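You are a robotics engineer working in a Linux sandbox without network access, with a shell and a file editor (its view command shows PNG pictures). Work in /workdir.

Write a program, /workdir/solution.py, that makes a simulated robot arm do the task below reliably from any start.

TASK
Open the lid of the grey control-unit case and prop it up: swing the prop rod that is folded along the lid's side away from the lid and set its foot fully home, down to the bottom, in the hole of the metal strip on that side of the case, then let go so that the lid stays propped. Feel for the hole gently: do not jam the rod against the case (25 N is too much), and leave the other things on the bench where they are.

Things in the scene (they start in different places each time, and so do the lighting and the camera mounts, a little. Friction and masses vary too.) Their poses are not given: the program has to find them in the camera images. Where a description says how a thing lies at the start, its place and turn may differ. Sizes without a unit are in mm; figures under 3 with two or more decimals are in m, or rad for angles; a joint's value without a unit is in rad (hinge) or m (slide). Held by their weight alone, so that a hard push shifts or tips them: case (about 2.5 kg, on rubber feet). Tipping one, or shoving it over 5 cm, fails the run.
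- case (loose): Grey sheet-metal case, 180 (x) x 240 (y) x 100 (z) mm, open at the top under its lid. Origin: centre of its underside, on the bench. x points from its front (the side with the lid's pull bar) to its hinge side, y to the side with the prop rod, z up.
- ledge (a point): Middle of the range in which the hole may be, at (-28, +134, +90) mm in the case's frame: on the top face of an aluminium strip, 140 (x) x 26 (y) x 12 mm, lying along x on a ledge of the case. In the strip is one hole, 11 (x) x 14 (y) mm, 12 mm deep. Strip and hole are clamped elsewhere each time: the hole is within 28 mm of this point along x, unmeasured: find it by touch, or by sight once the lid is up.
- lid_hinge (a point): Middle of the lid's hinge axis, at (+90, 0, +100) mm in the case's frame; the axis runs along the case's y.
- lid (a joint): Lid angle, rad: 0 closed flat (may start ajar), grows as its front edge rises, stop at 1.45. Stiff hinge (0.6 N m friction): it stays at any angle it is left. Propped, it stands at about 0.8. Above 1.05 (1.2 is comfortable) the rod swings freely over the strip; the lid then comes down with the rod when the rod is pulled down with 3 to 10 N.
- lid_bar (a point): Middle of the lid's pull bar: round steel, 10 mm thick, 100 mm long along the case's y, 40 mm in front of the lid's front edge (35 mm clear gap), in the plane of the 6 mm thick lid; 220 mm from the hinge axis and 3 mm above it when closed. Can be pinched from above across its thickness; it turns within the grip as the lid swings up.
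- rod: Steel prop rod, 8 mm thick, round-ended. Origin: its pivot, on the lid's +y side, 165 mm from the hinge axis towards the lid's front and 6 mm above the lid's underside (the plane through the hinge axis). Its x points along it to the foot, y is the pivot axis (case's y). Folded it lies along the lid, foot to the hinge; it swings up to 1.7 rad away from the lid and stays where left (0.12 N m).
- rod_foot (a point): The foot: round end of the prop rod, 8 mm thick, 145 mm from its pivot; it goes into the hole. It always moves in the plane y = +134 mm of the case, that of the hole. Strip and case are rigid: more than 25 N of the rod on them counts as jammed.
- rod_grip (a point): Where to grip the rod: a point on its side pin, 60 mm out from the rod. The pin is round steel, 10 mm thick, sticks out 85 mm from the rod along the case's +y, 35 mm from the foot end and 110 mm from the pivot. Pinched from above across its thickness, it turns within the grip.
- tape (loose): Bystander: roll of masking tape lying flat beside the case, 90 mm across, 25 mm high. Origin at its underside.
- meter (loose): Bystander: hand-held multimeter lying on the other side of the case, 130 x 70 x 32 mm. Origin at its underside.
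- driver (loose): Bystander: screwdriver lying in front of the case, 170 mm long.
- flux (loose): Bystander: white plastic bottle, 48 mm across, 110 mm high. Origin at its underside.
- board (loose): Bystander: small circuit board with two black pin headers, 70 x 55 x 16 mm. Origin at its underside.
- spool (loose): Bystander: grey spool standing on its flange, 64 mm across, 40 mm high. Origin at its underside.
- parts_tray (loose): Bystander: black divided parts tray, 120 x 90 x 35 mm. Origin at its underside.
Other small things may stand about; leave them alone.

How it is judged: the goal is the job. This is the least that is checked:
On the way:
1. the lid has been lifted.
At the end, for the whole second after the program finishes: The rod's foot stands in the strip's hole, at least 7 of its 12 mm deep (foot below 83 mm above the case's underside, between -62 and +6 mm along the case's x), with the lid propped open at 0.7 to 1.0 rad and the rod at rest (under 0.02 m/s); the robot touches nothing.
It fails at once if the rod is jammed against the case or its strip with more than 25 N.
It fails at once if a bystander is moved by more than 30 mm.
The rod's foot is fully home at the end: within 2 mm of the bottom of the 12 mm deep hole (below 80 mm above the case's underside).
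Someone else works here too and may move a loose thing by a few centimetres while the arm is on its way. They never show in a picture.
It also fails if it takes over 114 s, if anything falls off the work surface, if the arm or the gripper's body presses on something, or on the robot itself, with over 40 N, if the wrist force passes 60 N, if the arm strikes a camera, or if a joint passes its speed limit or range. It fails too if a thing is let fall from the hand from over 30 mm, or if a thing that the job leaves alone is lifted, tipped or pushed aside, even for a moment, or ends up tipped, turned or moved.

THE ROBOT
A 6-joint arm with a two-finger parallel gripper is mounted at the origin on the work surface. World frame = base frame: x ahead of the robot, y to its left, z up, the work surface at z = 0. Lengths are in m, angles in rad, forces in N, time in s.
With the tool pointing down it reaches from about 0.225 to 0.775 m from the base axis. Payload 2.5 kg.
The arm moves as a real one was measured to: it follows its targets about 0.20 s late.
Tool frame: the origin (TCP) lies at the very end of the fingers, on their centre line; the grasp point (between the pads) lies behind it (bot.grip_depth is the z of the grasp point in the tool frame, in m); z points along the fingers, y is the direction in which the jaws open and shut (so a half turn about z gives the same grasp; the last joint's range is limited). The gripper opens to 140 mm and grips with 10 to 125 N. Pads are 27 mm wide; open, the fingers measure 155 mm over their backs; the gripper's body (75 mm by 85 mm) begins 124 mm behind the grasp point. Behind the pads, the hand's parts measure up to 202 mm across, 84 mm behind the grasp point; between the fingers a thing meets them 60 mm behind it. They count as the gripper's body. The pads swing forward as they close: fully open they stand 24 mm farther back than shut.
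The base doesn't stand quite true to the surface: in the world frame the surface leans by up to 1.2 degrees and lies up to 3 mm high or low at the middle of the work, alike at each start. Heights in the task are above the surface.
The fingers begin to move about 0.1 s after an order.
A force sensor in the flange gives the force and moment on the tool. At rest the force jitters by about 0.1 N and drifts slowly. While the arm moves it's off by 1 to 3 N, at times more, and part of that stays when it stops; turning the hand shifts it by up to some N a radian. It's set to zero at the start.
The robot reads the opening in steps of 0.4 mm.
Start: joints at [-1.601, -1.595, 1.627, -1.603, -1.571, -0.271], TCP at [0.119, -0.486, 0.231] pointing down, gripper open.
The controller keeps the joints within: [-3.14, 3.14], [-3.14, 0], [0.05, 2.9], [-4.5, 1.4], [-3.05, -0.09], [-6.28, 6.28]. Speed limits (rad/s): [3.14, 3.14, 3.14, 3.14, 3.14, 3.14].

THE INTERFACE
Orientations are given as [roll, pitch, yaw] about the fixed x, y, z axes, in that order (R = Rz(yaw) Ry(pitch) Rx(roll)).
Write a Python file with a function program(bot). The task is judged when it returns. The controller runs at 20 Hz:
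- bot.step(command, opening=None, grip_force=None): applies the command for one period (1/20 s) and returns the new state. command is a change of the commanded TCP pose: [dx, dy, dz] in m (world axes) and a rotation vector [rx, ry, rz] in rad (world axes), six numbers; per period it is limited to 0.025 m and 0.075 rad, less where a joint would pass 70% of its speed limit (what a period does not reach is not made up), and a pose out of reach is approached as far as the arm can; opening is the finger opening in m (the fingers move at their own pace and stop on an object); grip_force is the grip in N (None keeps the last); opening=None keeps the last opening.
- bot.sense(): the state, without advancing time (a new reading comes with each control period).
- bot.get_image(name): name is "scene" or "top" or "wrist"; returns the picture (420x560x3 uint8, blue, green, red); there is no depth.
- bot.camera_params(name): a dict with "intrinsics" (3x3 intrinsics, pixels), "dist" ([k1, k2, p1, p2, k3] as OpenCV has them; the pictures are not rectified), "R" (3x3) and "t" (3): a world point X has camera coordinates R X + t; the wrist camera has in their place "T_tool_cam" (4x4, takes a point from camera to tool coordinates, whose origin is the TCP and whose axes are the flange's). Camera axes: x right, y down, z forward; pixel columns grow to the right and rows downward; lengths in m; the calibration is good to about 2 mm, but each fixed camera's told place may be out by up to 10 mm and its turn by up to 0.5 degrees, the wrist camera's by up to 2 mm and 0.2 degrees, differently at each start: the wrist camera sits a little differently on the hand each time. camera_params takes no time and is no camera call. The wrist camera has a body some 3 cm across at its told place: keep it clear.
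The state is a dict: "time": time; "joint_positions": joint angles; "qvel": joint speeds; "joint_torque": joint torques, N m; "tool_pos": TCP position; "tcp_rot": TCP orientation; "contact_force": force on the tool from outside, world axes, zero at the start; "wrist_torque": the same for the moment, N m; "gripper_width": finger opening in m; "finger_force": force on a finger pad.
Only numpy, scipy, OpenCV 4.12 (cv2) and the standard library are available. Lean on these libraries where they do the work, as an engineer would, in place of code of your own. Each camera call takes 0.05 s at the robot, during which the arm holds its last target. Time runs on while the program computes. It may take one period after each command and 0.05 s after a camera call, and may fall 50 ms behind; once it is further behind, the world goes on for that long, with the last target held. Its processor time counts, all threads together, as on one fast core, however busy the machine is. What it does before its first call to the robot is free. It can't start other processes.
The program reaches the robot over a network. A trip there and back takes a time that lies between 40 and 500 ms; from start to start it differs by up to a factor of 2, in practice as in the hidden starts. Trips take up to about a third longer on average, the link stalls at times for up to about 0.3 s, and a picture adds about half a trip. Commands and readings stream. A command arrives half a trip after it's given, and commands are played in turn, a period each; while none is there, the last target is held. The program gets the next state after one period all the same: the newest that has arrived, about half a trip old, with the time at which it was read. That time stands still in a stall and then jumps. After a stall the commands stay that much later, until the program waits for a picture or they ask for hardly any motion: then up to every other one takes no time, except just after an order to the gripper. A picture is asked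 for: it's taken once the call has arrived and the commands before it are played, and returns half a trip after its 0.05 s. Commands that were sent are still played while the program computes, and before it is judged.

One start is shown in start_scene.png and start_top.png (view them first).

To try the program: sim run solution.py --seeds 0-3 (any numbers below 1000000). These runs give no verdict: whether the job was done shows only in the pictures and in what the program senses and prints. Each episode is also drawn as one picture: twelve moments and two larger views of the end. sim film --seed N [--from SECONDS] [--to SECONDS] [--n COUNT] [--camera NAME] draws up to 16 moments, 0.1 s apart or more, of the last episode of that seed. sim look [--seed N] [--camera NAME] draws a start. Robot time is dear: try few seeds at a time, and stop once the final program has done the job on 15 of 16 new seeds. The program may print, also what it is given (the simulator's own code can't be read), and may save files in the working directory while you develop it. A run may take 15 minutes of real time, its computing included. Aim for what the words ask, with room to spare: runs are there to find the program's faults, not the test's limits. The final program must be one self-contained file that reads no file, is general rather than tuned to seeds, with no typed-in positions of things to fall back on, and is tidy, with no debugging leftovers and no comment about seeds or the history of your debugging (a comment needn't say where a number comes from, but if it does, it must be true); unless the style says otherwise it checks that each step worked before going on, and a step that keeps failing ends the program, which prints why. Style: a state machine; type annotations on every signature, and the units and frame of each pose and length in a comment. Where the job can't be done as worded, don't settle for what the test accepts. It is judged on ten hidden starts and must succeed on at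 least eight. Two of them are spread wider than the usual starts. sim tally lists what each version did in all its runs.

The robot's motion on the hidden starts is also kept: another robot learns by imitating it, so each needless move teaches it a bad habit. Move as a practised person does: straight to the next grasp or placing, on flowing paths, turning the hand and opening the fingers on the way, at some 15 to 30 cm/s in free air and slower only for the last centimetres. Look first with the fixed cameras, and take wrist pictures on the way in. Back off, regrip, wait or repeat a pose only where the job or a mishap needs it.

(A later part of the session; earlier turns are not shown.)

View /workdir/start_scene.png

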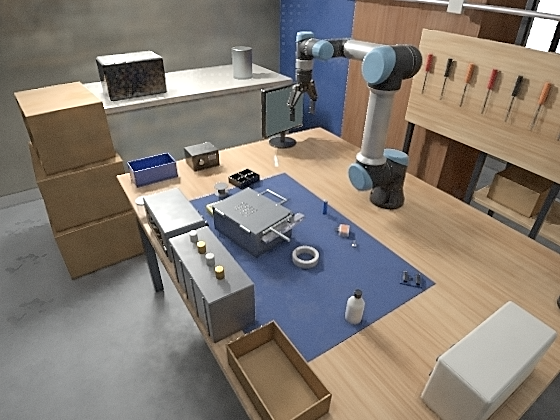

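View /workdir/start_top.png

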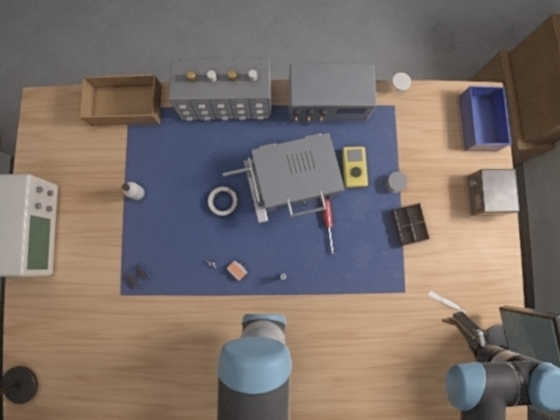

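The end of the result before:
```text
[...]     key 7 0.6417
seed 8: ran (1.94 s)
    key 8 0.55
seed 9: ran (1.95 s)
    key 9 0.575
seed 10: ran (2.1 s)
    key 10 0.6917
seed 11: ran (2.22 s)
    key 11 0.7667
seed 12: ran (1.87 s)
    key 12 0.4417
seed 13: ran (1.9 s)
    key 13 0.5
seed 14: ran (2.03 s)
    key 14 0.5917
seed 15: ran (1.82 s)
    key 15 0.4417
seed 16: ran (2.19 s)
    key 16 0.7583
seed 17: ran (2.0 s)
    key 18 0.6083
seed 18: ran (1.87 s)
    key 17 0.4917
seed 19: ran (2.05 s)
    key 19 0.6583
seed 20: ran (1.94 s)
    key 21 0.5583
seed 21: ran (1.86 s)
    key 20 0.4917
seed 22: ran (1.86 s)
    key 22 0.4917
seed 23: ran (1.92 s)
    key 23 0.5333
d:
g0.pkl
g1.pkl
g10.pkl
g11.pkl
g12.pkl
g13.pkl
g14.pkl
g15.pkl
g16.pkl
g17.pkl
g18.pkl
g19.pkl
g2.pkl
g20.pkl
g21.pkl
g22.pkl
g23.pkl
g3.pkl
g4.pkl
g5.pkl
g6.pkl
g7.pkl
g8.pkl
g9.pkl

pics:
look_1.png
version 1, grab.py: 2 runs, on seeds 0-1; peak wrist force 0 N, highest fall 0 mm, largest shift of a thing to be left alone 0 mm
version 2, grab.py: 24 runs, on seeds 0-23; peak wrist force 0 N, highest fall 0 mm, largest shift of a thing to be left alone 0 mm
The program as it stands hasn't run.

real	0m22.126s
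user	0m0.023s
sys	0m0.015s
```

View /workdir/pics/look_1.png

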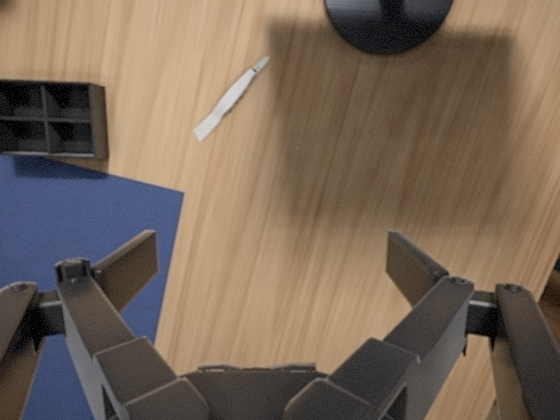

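```bash
cd /workdir; cat > mont.py <<'E'
import pickle,cv2,numpy as np
G=[pickle.load(open(f'd/g{k}.pkl','rb')) for k in range(24)]
t=[cv2.resize(g['top'][70:270,160:400],None,fx=1.4,fy=1.4,interpolation=cv2.INTER_CUBIC) for g in G]
cv2.imwrite('m1.png',np.vstack([np.hstack(t[i*6:i*6+6]) for i in range(4)]))
t=[cv2.resize(g['scene'][160:280,180:340],None,fx=4,fy=4,interpolation=cv2.INTER_CUBIC) for g in G]
cv2.imwrite('m2.png',np.vstack([np.hstack(t[i*3:i*3+3]) for i in range(3)]))
E
python3 mont.py
```

View /workdir/m1.png

View /workdir/m2.png

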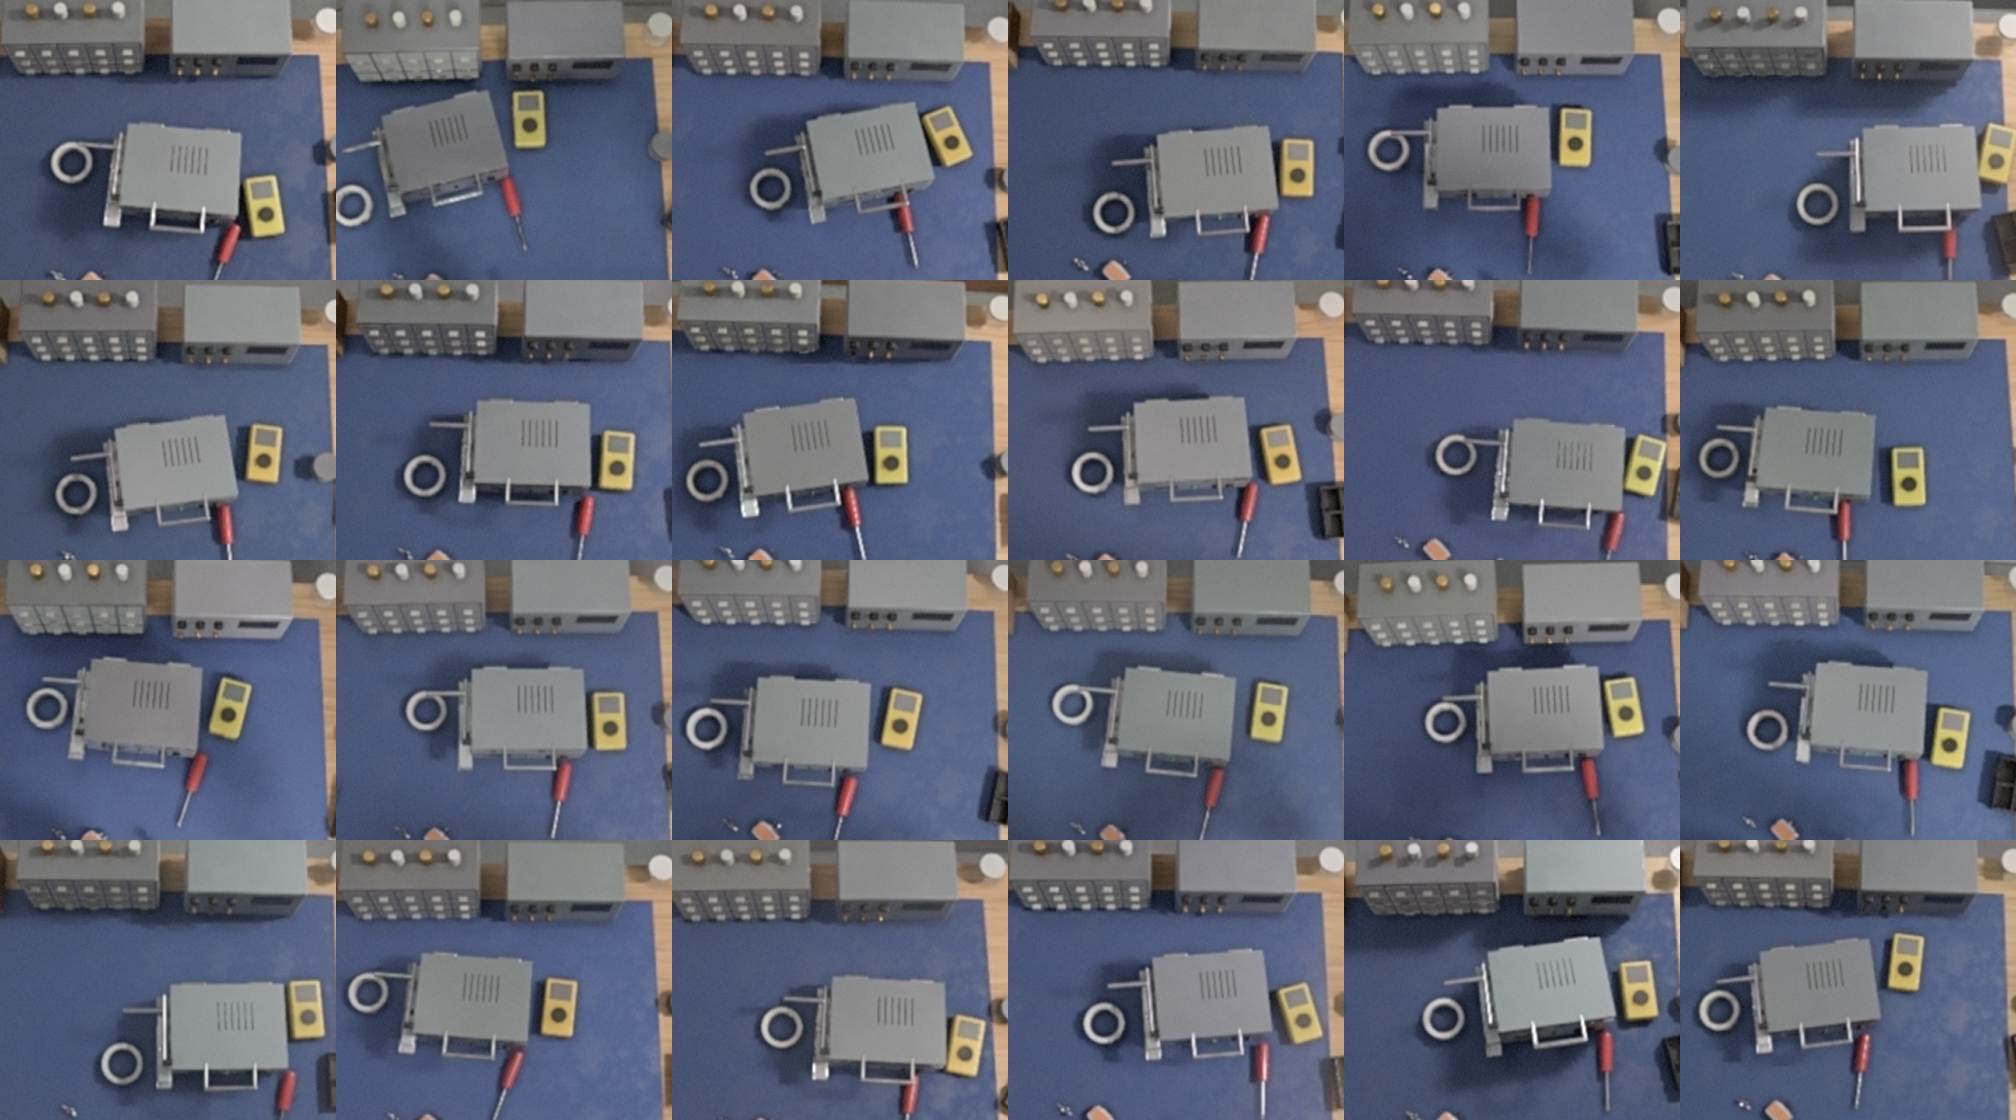

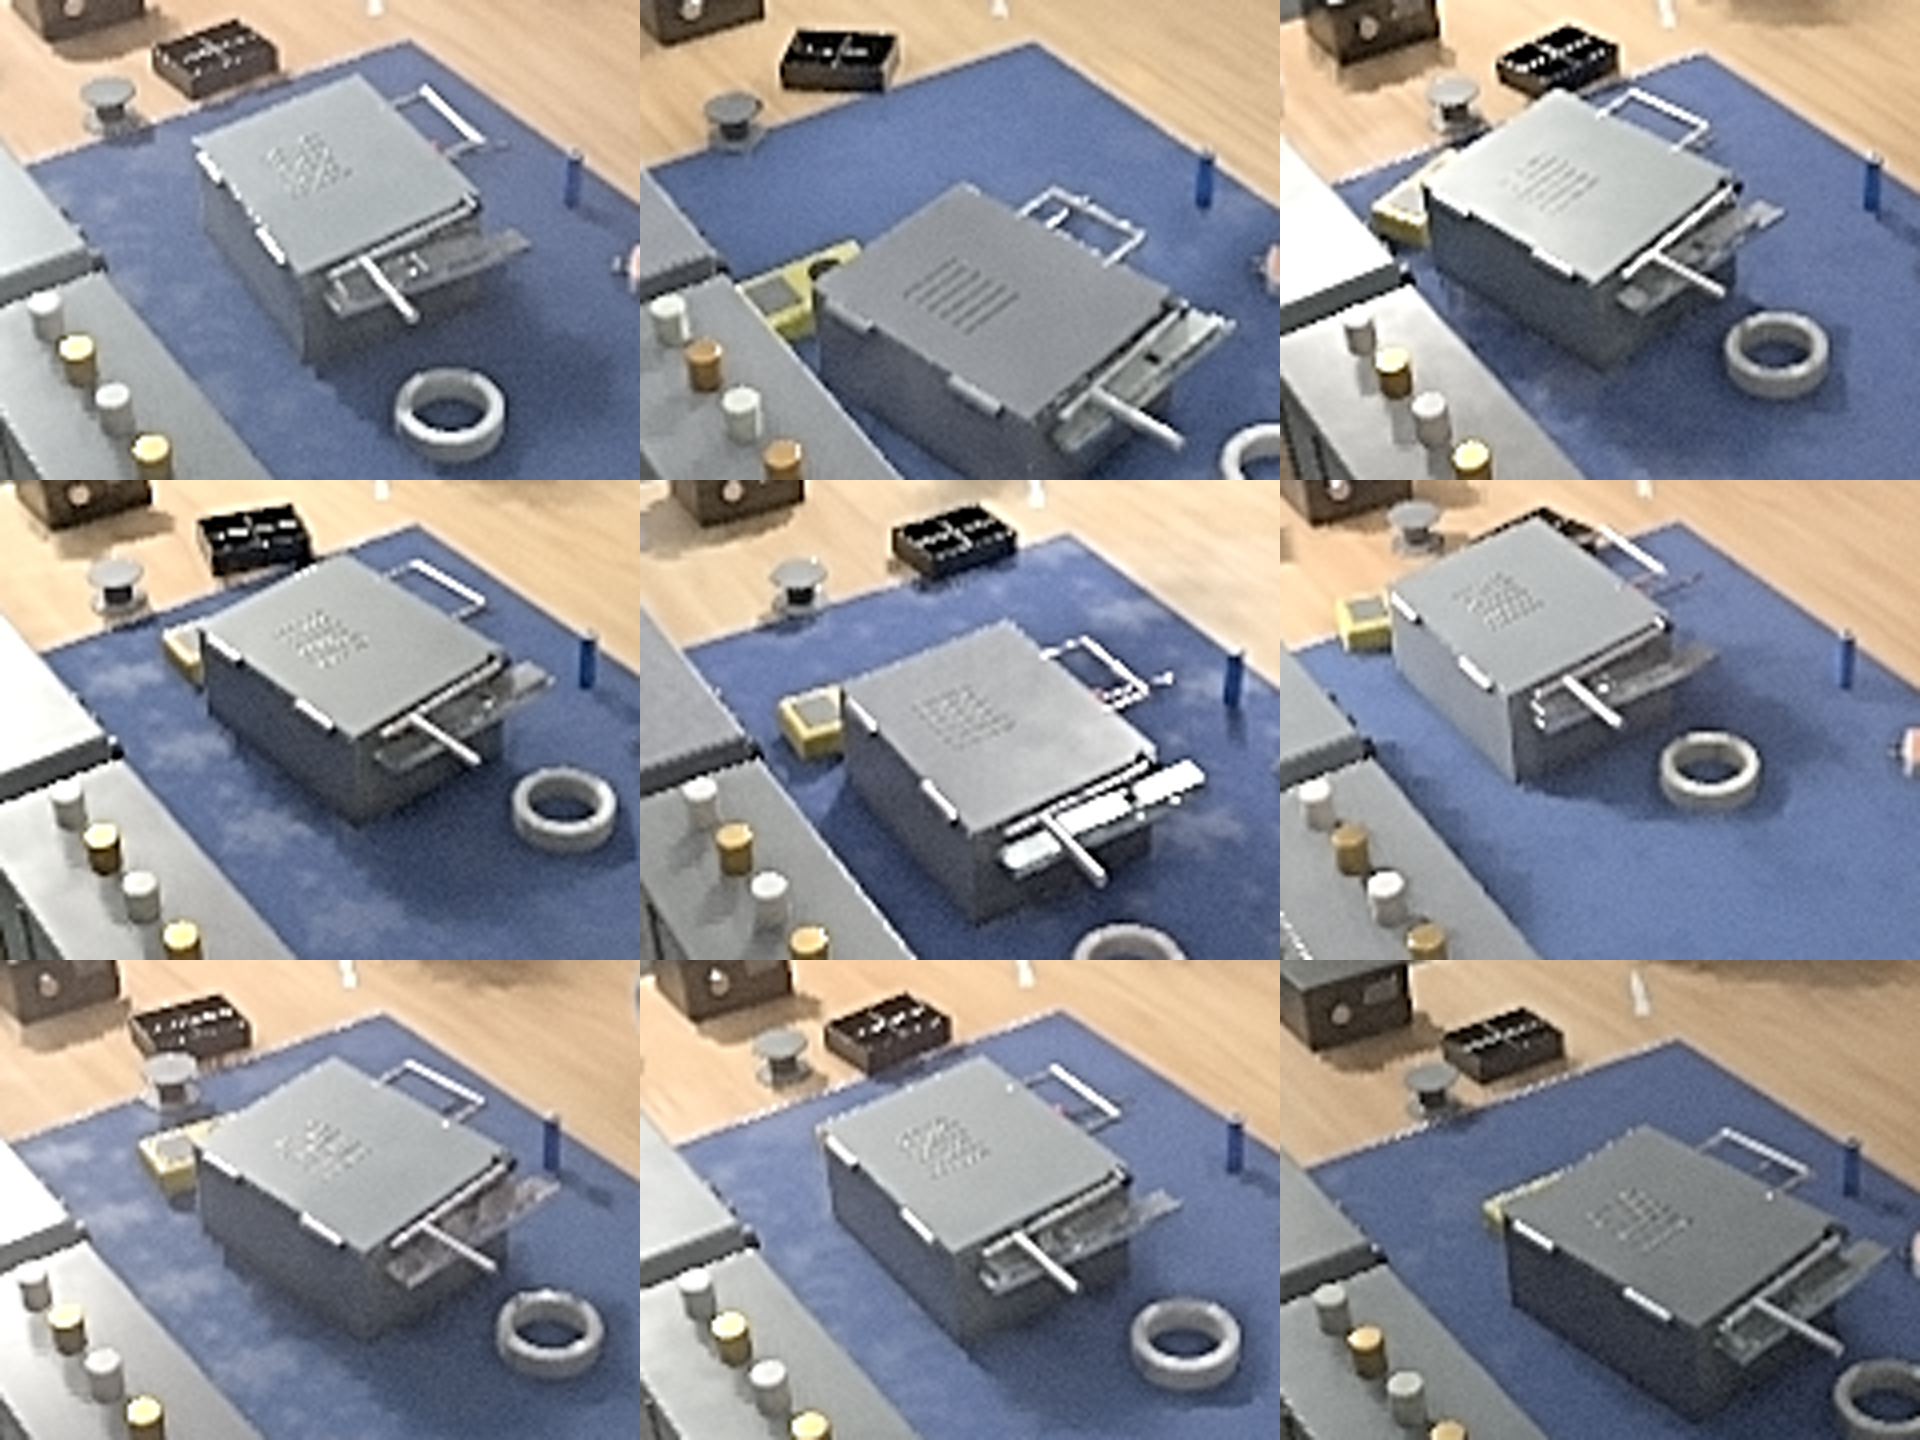

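```bash
cd /workdir; cat > coarse.py <<'E'
import numpy as np, cv2
def find(img,p):
    cell=0.004; x0,y0=0.15,-0.45; nx,ny=190,225
    gx,gy=np.meshgrid(x0+cell*np.arange(nx),y0+cell*np.arange(ny))
    X=np.stack([gx,gy,np.full_like(gx,0.106)],-1).reshape(-1,3)
    c=X@p['R'].T+p['t']; q=c[:,:2]/c[:,2:]; q=q*(1+p['dist'][0]*(q**2).sum(1,keepdims=True))
    K=p['intrinsics']; uv=(q*K[0,0]+K[:2,2]).reshape(ny,nx,2).astype(np.float32)
    o=cv2.remap(img,uv,None,cv2.INTER_LINEAR)
    hsv=cv2.cvtColor(o,cv2.COLOR_BGR2HSV).astype(np.float32)
    grey=np.clip((85-hsv[...,1])/45,0,1)*(hsv[...,2]>40)
    grey=grey.astype(np.float32)
    h=58
    tx,ty=np.meshgrid(cell*np.arange(-h,h+1),cell*np.arange(-h,h+1))
    res=[]
    for yaw in np.radians(np.arange(-60,61,3)):
        x=np.cos(yaw)*tx+np.sin(yaw)*ty; y=-np.sin(yaw)*tx+np.cos(yaw)*ty
        box=lambda a,b,c,d:(x>a)&(x<b)&(y>c)&(y<d)
        ins=box(-.09,.09,-.12,.12)|box(-.12,.06,.12,.147)|box(-.135,-.125,-.05,.05)|box(.03,.04,.13,.219)
        ring=box(-.15,.115,-.145,.18)&~ins
        T=(ins/ins.sum()-ring/ring.sum()).astype(np.float32)
        r=cv2.filter2D(grey,-1,T,borderType=cv2.BORDER_REPLICATE)
        _,m,_,l=cv2.minMaxLoc(r)
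        res.append((m,x0+cell*l[0],y0+cell*l[1],yaw))
    return max(res),o,grey
if __name__=='__main__':
    import pickle,time
    cv2.setNumThreads(1)
    ims=[]
    for k in range(24):
        g=pickle.load(open(f'd/g{k}.pkl','rb')); t=time.time()
        r,o,gr=find(g['top'],g['top_p']); print(k,np.round(r,3),round(time.time()-t,2))
E
python3 coarse.py
cat > ex1.py <<'E'
import numpy as np, cv2, pickle, os
from scipy.spatial.transform import Rotation as Rot
E
sed -n '2,/return max/p' coarse.py >> ex1.py
cat >> ex1.py <<'E'
def program(bot):
    s=bot.sense(); cp=s['tool_pos'].copy(); cR=Rot.from_euler('xyz',s['tcp_rot'])
    img=bot.get_image('top'); (m,x,y,yaw),_,_=find(img,bot.camera_params('top'))
    o={'top':img,'top_p':bot.camera_params('top'),'wp':bot.camera_params('wrist'),'c':(x,y,yaw),'w':[],'log':[]}
    Rz=Rot.from_euler('z',yaw)
    def go(pc,T,op):
        nonlocal cp,cR
        p1=Rz.apply(pc)+[x,y,0]; R1=Rot.from_euler('xyz',[np.pi,0,yaw-np.pi/2])
        d=np.r_[p1-cp,(R1*cR.inv()).as_rotvec()]
        u=np.linspace(0,1,int(T*20)+1); u=u**3*(10-15*u+6*u*u)
        for du in np.r_[np.diff(u),np.zeros(14)]:
            s=bot.step(d*du,op); cp=cp+d[:3]*du; o['log'].append((cp,s))
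        cR=R1
        im=bot.get_image('wrist'); o['w'].append((im,bot.sense())); print(bot.sense()['tool_pos']-cp)
    go([-.13,0,.22],3.5,.04)
    go([-.13,0,.17],1,.04)
    go([-.03,.19,.18],2,.04)
    o['top2']=bot.get_image('top'); print(x,y,yaw,find(o['top2'],o['top_p'])[0])
    pickle.dump(o,open(f'd/e{int(x*1000)}_{int(y*1000)}.pkl','wb'))
E
sim run ex1.py --seeds 0-3
cat > m.py <<'E'
import pickle,glob,cv2,numpy as np
cv2.imwrite('m1.png',np.vstack([np.hstack([w[0] for w in pickle.load(open(f,'rb'))['w']]) for f in sorted(glob.glob('d/e*'))]))
E
python3 m.py
```

View /workdir/m1.png

```text
0 [ 0.729  0.562 -0.11  -0.105] 0.12
1 [0.727 0.618 0.062 0.209] 0.12
2 [ 0.725  0.614 -0.142  0.209] 0.12
3 [ 0.762  0.542 -0.146  0.105] 0.11
4 [ 0.759  0.594 -0.042 -0.052] 0.12
5 [ 0.597  0.57  -0.234  0.052] 0.12
6 [ 0.749  0.534 -0.078  0.157] 0.11
7 [ 0.736  0.574 -0.118  0.052] 0.12
8 [ 0.766  0.566 -0.018  0.157] 0.13
9 [ 0.674  0.594 -0.11   0.052] 0.11
10 [ 0.751  0.51  -0.198 -0.052] 0.13
11 [ 0.767  0.55   0.006 -0.105] 0.13
12 [ 0.721  0.614 -0.022 -0.052] 0.11
13 [ 0.67   0.606 -0.122 -0.052] 0.12
14 [ 0.766  0.55  -0.014 -0.052] 0.12
15 [ 0.694  0.586 -0.054 -0.052] 0.12
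16 [ 0.704  0.61  -0.142  0.052] 0.13
17 [ 0.774  0.59  -0.102 -0.052] 0.13
18 [ 0.734  0.51  -0.174  0.052] 0.12
19 [ 0.797  0.602 -0.01  -0.052] 0.13
20 [ 0.615  0.554 -0.186 -0.052] 0.12
21 [ 0.708  0.578 -0.166  0.052] 0.11
22 [ 0.703  0.606 -0.142  0.157] 0.14
23 [ 0.764  0.594 -0.018  0.157] 0.12
seed 0: ran (12.1 s, 0.22 s of it while the program computed)
  peaks (forces smoothed over 0.04 s; joint_speed as a share of its limit): {'wrist_N': 0.46, 'joint_speed': 0.26}
  printed:
    [ 2.54771539e-06 -3.85588637e-06  6.17475957e-06]
    [3.00306523e-06 6.51747066e-07 3.55729283e-06]
    [ 1.48158098e-06 -7.43322957e-06  4.84226197e-06]
    0.562 -0.10999999999999999 -0.10471975511965978 (0.5203822255134583, 0.858, -0.234, np.float64(0.05235987755982989))
seed 1: ran (12.33 s, 0.18 s of it while the program computed)
  peaks (forces smoothed over 0.04 s; joint_speed as a share of its limit): {'wrist_N': 0.42, 'joint_speed': 0.29}
  printed:
    [ 5.65647992e-06  2.90228908e-07 -2.06750429e-06]
    [3.41638510e-06 7.55196752e-07 9.66522160e-06]
    [ 1.62532794e-06 -2.93089503e-06 -8.50999773e-06]
    0.618 0.062 0.20943951023931956 (0.530455470085144, 0.8420000000000001, -0.222, np.float64(0.0))
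seed 2: ran (11.93 s, 0.22 s of it while the program computed)
  peaks (forces smoothed over 0.04 s; joint_speed as a share of its limit): {'wrist_N': 0.47, 'joint_speed': 0.19}
  printed:
    [-8.22572670e-06  2.99952970e-06 -2.50238052e-06]
    [-2.62469754e-07 -2.41594319e-06  8.36398493e-06]
    [-3.81070358e-06 -4.60788511e-06  2.79966705e-06]
    0.614 -0.14200000000000002 0.20943951023931956 (0.6256122589111328, 0.866, -0.23, np.float64(0.0))
seed 3: ran (12.08 s, 0.2 s of it while the program computed)
  peaks (forces smoothed over 0.04 s; joint_speed as a share of its limit): {'wrist_N': 0.41, 'joint_speed': 0.19}
  printed:
    [-7.36837993e-06 -6.36676330e-06  5.31503908e-07]
    [-9.76243216e-06  8.48388899e-07 -4.76315853e-06]
    [-8.88083267e-06 -3.90453611e-06 -3.01587252e-06]
    0.542 -0.14600000000000002 0.10471975511965978 (0.5676438212394714, 0.858, -0.242, np.float64(0.0))
seed 0 drawn, picture: /workdir/pics/film_30_0.png
seed 1 drawn, picture: /workdir/pics/film_30_1.png
seed 2 drawn, picture: /workdir/pics/film_30_2.png
seed 3 drawn, picture: /workdir/pics/film_30_3.png
4 run
```

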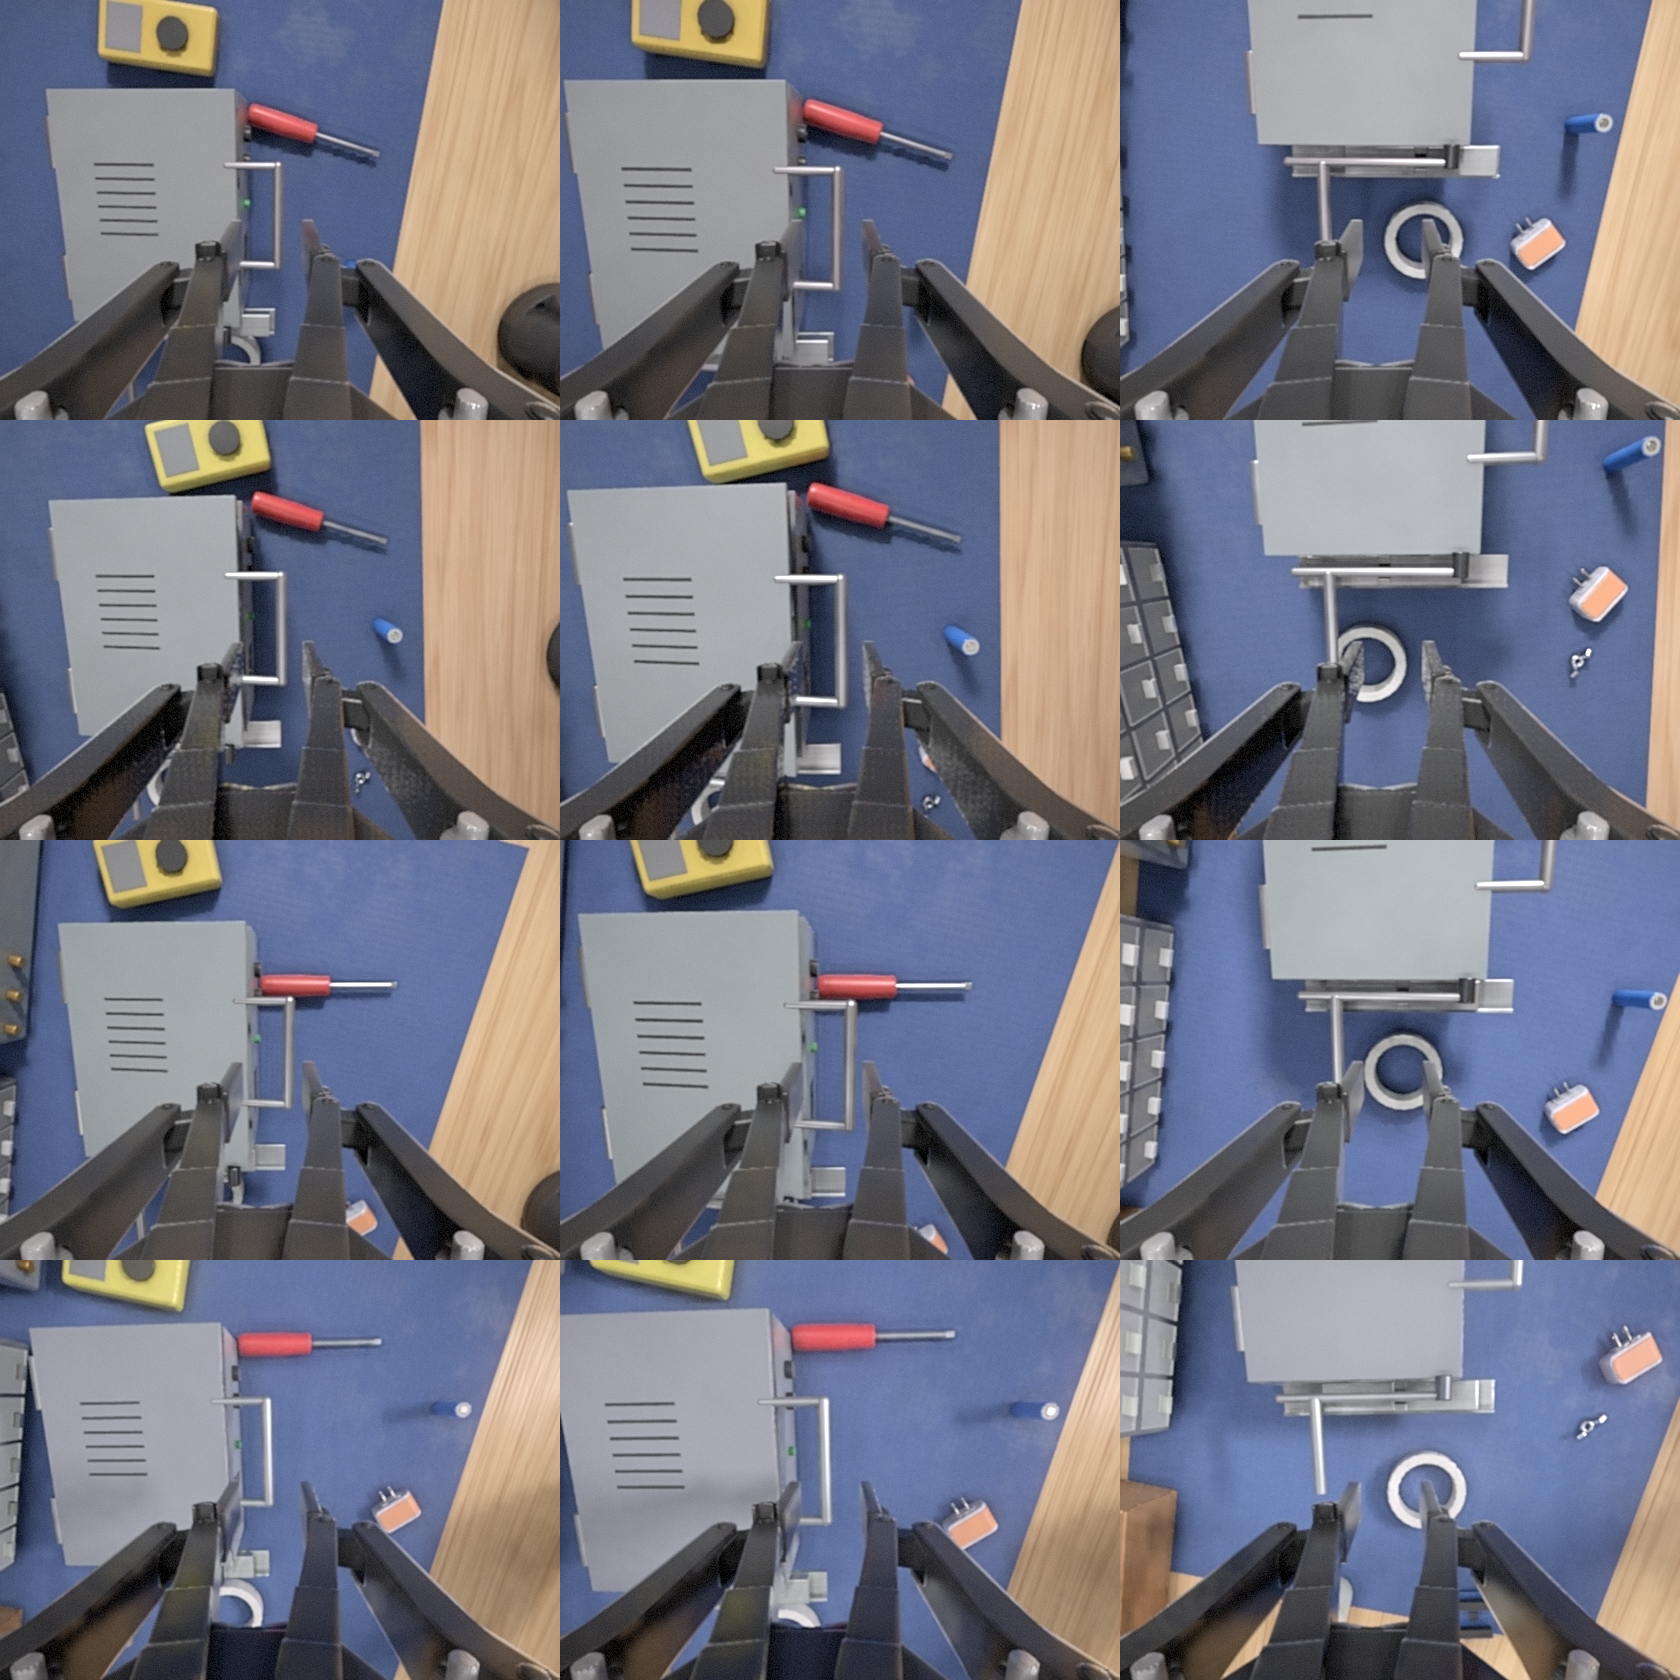

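```bash
cd /workdir; cat > m.py <<'E'
import pickle,glob,cv2,numpy as np
E=[pickle.load(open(f,'rb')) for f in sorted(glob.glob('d/e*'))]
z=lambda a:cv2.resize(a,None,fx=3.4,fy=3.4,interpolation=cv2.INTER_CUBIC)
cv2.imwrite('m1.png',np.vstack([np.hstack([z(e['w'][1][0][50:190,0:300]),z(e['w'][2][0][100:240,130:400])]) for e in E]))
for e in E[:2]:
    L=e['log']; t=np.array([l[1]['time'] for l in L]); print(np.round(np.diff(t),3)[:90])
    c=np.array([l[0] for l in L]); p=np.array([l[1]['tool_pos'] for l in L]); f=np.array([l[1]['contact_force'] for l in L])
    print(np.round(np.c_[t,(c-p)*1000,f][20:120:3],2))
E
python3 m.py
```

View /workdir/m1.png

```text
[0.042 0.05  0.058 0.05  0.042 0.025 0.05  0.058 0.05  0.058 0.05  0.017
 0.042 0.05  0.083 0.067 0.05  0.05  0.05  0.058 0.05  0.042 0.05  0.05
 0.05  0.042 0.05  0.033 0.05  0.05  0.083 0.042 0.05  0.05  0.05  0.033
 0.042 0.05  0.075 0.042 0.05  0.05  0.058 0.05  0.042 0.05  0.042 0.05
 0.058 0.05  0.017 0.05  0.05  0.042 0.05  0.092 0.033 0.05  0.067 0.05
 0.067 0.05  0.033 0.05  0.058 0.05  0.042 0.05  0.033 0.05  0.05  0.05
 0.05  0.033 0.05  0.1   0.05  0.05  0.042 0.05  0.042 0.042 0.05  0.483
 0.058 0.05  0.042 0.05  0.05  0.033]
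[[ 1.480e+00  3.758e+01  4.178e+01 -1.400e+00  9.000e-02 -1.100e+00
  -6.400e-01]
 [ 1.620e+00  4.757e+01  5.296e+01 -1.810e+00 -8.900e-01 -7.200e-01
   2.800e-01]
 [ 1.760e+00  5.712e+01  6.368e+01 -2.200e+00 -2.000e-01 -1.290e+00
   6.500e-01]
 [ 1.890e+00  6.658e+01  7.433e+01 -2.590e+00  6.000e-02 -1.510e+00
  -2.230e+00]
 [ 2.070e+00  6.990e+01  7.827e+01 -2.760e+00 -2.000e+00 -1.180e+00
   3.200e-01]
 [ 2.220e+00  7.389e+01  8.292e+01 -2.930e+00 -3.600e-01 -6.200e-01
   2.100e-01]
 [ 2.340e+00  7.945e+01  8.928e+01 -3.150e+00  2.700e-01 -1.400e-01
  -1.120e+00]
 [ 2.510e+00  7.676e+01  8.649e+01 -3.040e+00 -1.180e+00 -1.420e+00
  -6.100e-01]
 [ 2.670e+00  7.303e+01  8.247e+01 -2.880e+00  8.200e-01  2.400e-01
  -3.400e+00]
 [ 2.800e+00  7.111e+01  8.035e+01 -2.800e+00 -5.000e-02 -1.570e+00
  -1.140e+00]
 [ 2.960e+00  6.346e+01  7.178e+01 -2.480e+00  5.600e-01 -1.220e+00
  -1.220e+00]
 [ 3.080e+00  6.009e+01  6.793e+01 -2.340e+00 -2.530e+00 -1.830e+00
   1.000e-02]
 [ 3.260e+00  4.641e+01  5.252e+01 -1.810e+00  7.600e-01 -5.300e-01
  -4.800e-01]
 [ 3.410e+00  3.664e+01  4.143e+01 -1.440e+00 -2.000e-01 -5.900e-01
  -4.500e-01]
 [ 3.580e+00  2.541e+01  2.872e+01 -1.010e+00 -1.070e+00  2.000e-02
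   1.000e-01]
 [ 3.720e+00  1.709e+01  1.930e+01 -6.800e-01  2.800e-01 -7.300e-01
  -4.000e-02]
 [ 3.860e+00  9.930e+00  1.120e+01 -3.900e-01 -6.200e-01  1.300e-01
  -1.090e+00]
 [ 3.990e+00  5.060e+00  5.680e+00 -2.300e-01  5.300e-01 -9.400e-01
  -4.800e-01]
 [ 4.120e+00  2.130e+00  2.380e+00 -8.000e-02 -8.000e-02 -8.100e-01
  -2.000e-01]
 [ 4.320e+00  3.900e-01  4.200e-01 -1.000e-02 -4.000e-01 -9.200e-01
  -6.700e-01]
 [ 4.470e+00  1.100e-01  1.100e-01  0.000e+00 -6.200e-01 -7.000e-01
  -3.100e-01]
 [ 4.600e+00  3.000e-02  3.000e-02 -0.000e+00 -5.000e-01 -1.250e+00
   0.000e+00]
 [ 5.190e+00  0.000e+00  0.000e+00 -1.340e+00 -5.300e-01 -7.800e-01
  -7.000e-02]
 [ 5.330e+00  0.000e+00 -0.000e+00 -8.160e+00 -4.600e-01 -6.400e-01
  -1.800e-01]
 [ 5.480e+00 -1.000e-02  1.000e-02 -2.008e+01 -5.400e-01 -1.020e+00
   7.000e-02]
 [ 5.610e+00 -5.000e-02  4.000e-02 -3.191e+01  3.400e-01 -7.000e-01
   1.600e-01]
 [ 5.770e+00 -8.000e-02  7.000e-02 -3.576e+01 -5.000e-02 -4.200e-01
   8.400e-01]
 [ 5.920e+00 -1.100e-01  9.000e-02 -2.944e+01 -1.330e+00  1.400e-01
  -3.200e-01]
 [ 6.080e+00 -7.000e-02  6.000e-02 -1.664e+01  3.500e-01 -9.000e-01
  -8.000e-02]
 [ 6.160e+00 -3.000e-02  3.000e-02 -1.065e+01  1.600e-01 -1.350e+00
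  -1.200e-01]
 [ 6.360e+00  1.000e-02 -0.000e+00 -2.320e+00  2.500e-01  7.000e-02
  -7.500e-01]
 [ 6.530e+00  2.000e-02 -1.000e-02 -4.400e-01 -3.000e-01 -1.900e-01
   5.300e-01]
 [ 6.680e+00  1.000e-02  0.000e+00 -1.000e-01 -1.500e-01  1.000e-01
   4.200e-01]
 [ 7.220e+00  1.000e-01  2.300e-01  1.000e-02  1.300e-01  1.100e-01
   5.400e-01]]
[0.05  0.05  0.05  0.067 0.05  0.067 0.033 0.042 0.05  0.083 0.042 0.05
 0.042 0.025 0.05  0.033 0.05  0.108 0.042 0.05  0.05  0.05  0.042 0.033
 0.05  0.042 0.05  0.075 0.05  0.017 0.05  0.1   0.042 0.008 0.05  0.05
 0.05  0.075 0.05  0.075 0.05  0.05  0.042 0.008 0.05  0.075 0.05  0.067
 0.05  0.033 0.05  0.067 0.05  0.008 0.05  0.05  0.092 0.008 0.05  0.075
 0.05  0.058 0.05  0.042 0.05  0.033 0.025 0.05  0.108 0.017 0.042 0.05
 0.083 0.025 0.017 0.05  0.108 0.067 0.05  0.017 0.033 0.05  0.092 0.508
 0.017 0.05  0.05  0.067 0.042 0.05 ]
[[ 1.4700e+00  3.8830e+01  4.8300e+01 -1.3800e+00 -3.0000e-01 -4.5000e-01
  -2.3000e-01]
 [ 1.6100e+00  4.8990e+01  6.1010e+01 -1.7700e+00 -1.8000e-01  7.3000e-01
   4.0000e-01]
 [ 1.7300e+00  6.0210e+01  7.5060e+01 -2.2000e+00  7.3000e-01  2.8000e-01
  -3.3000e-01]
 [ 1.9100e+00  6.5400e+01  8.1820e+01 -2.4500e+00  5.8000e-01 -1.1000e+00
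  -1.0000e-01]
 [ 2.0800e+00  6.8970e+01  8.6590e+01 -2.6200e+00  2.3000e-01 -6.7000e-01
  -3.9000e-01]
 [ 2.1700e+00  7.9980e+01  1.0047e+02 -3.0200e+00 -1.0000e+00 -5.1000e-01
  -7.0000e-02]
 [ 2.3500e+00  7.8090e+01  9.8480e+01 -2.9600e+00  1.0200e+00 -7.4000e-01
  -7.2000e-01]
 [ 2.5200e+00  7.4550e+01  9.4210e+01 -2.8100e+00 -4.5000e-01 -1.1900e+00
  -3.0000e-02]
 [ 2.6200e+00  8.1230e+01  1.0257e+02 -3.0100e+00  1.5900e+00 -1.5600e+00
  -3.8000e-01]
 [ 2.8000e+00  7.2880e+01  9.2340e+01 -2.6900e+00  3.0100e+00 -9.7000e-01
  -1.8500e+00]
 [ 2.9500e+00  6.6250e+01  8.4090e+01 -2.4300e+00  2.7900e+00 -6.6000e-01
   7.4000e-01]
 [ 3.1200e+00  5.5550e+01  7.0590e+01 -2.0600e+00  3.0700e+00 -8.2000e-01
  -7.8000e-01]
 [ 3.2200e+00  5.1610e+01  6.5500e+01 -1.9300e+00  2.5100e+00 -2.6000e+00
   5.5000e-01]
 [ 3.3800e+00  4.1150e+01  5.2170e+01 -1.5500e+00  2.1300e+00 -1.7800e+00
  -6.7000e-01]
 [ 3.5600e+00  2.7680e+01  3.5070e+01 -1.0600e+00  3.6900e+00 -2.7700e+00
  -7.5000e-01]
 [ 3.7000e+00  1.8750e+01  2.3740e+01 -7.1000e-01  3.1000e+00 -1.6600e+00
   1.1000e-01]
 [ 3.8100e+00  1.2680e+01  1.6050e+01 -4.9000e-01  3.5400e+00 -1.6800e+00
  -8.3000e-01]
 [ 3.9800e+00  5.6400e+00  7.1300e+00 -2.1000e-01  3.1600e+00 -1.4600e+00
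  -2.7000e-01]
 [ 4.1300e+00  2.0000e+00  2.5200e+00 -8.0000e-02  3.6000e+00 -2.8000e+00
  -1.0000e-02]
 [ 4.3100e+00  4.5000e-01  5.6000e-01 -1.0000e-02  3.5700e+00 -1.5300e+00
  -8.9000e-01]
 [ 4.4400e+00  1.2000e-01  1.6000e-01 -1.0000e-02  3.2900e+00 -1.6500e+00
  -5.9000e-01]
 [ 4.6200e+00  2.0000e-02  3.0000e-02 -1.0000e-02  2.9100e+00 -1.9100e+00
  -5.8000e-01]
 [ 5.1900e+00 -0.0000e+00  0.0000e+00 -1.3400e+00  3.1300e+00 -1.6700e+00
  -4.3000e-01]
 [ 5.3500e+00 -0.0000e+00  1.0000e-02 -8.1600e+00  3.2200e+00 -1.3000e+00
   5.0000e-02]
 [ 5.5200e+00 -3.0000e-02  1.0000e-02 -1.9970e+01  2.7600e+00 -2.0700e+00
   1.5000e-01]
 [ 5.6200e+00 -6.0000e-02  3.0000e-02 -3.2130e+01  2.7000e+00 -1.0700e+00
   6.7000e-01]
 [ 5.8200e+00 -1.1000e-01  7.0000e-02 -3.3990e+01  3.5900e+00 -1.7400e+00
   6.6000e-01]
 [ 5.9800e+00 -1.2000e-01  7.0000e-02 -2.7290e+01  3.7300e+00 -1.5600e+00
   1.2100e+00]
 [ 6.1200e+00 -9.0000e-02  5.0000e-02 -1.5990e+01  3.1500e+00 -9.7000e-01
  -0.0000e+00]
 [ 6.2700e+00  0.0000e+00  0.0000e+00 -6.5300e+00  2.6200e+00 -1.7800e+00
  -2.7000e-01]
 [ 6.4200e+00  2.0000e-02 -1.0000e-02 -1.8900e+00  2.8500e+00 -1.1100e+00
  -2.7000e-01]
 [ 6.5300e+00  2.0000e-02 -1.0000e-02 -6.3000e-01  3.1100e+00 -1.5600e+00
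   5.2000e-01]
 [ 6.7200e+00 -0.0000e+00  0.0000e+00 -1.2000e-01  3.0900e+00 -1.1800e+00
   3.6000e-01]
 [ 7.2000e+00  1.3000e-01  2.1000e-01  0.0000e+00  3.2100e+00 -7.1000e-01
   1.2000e-01]]
```

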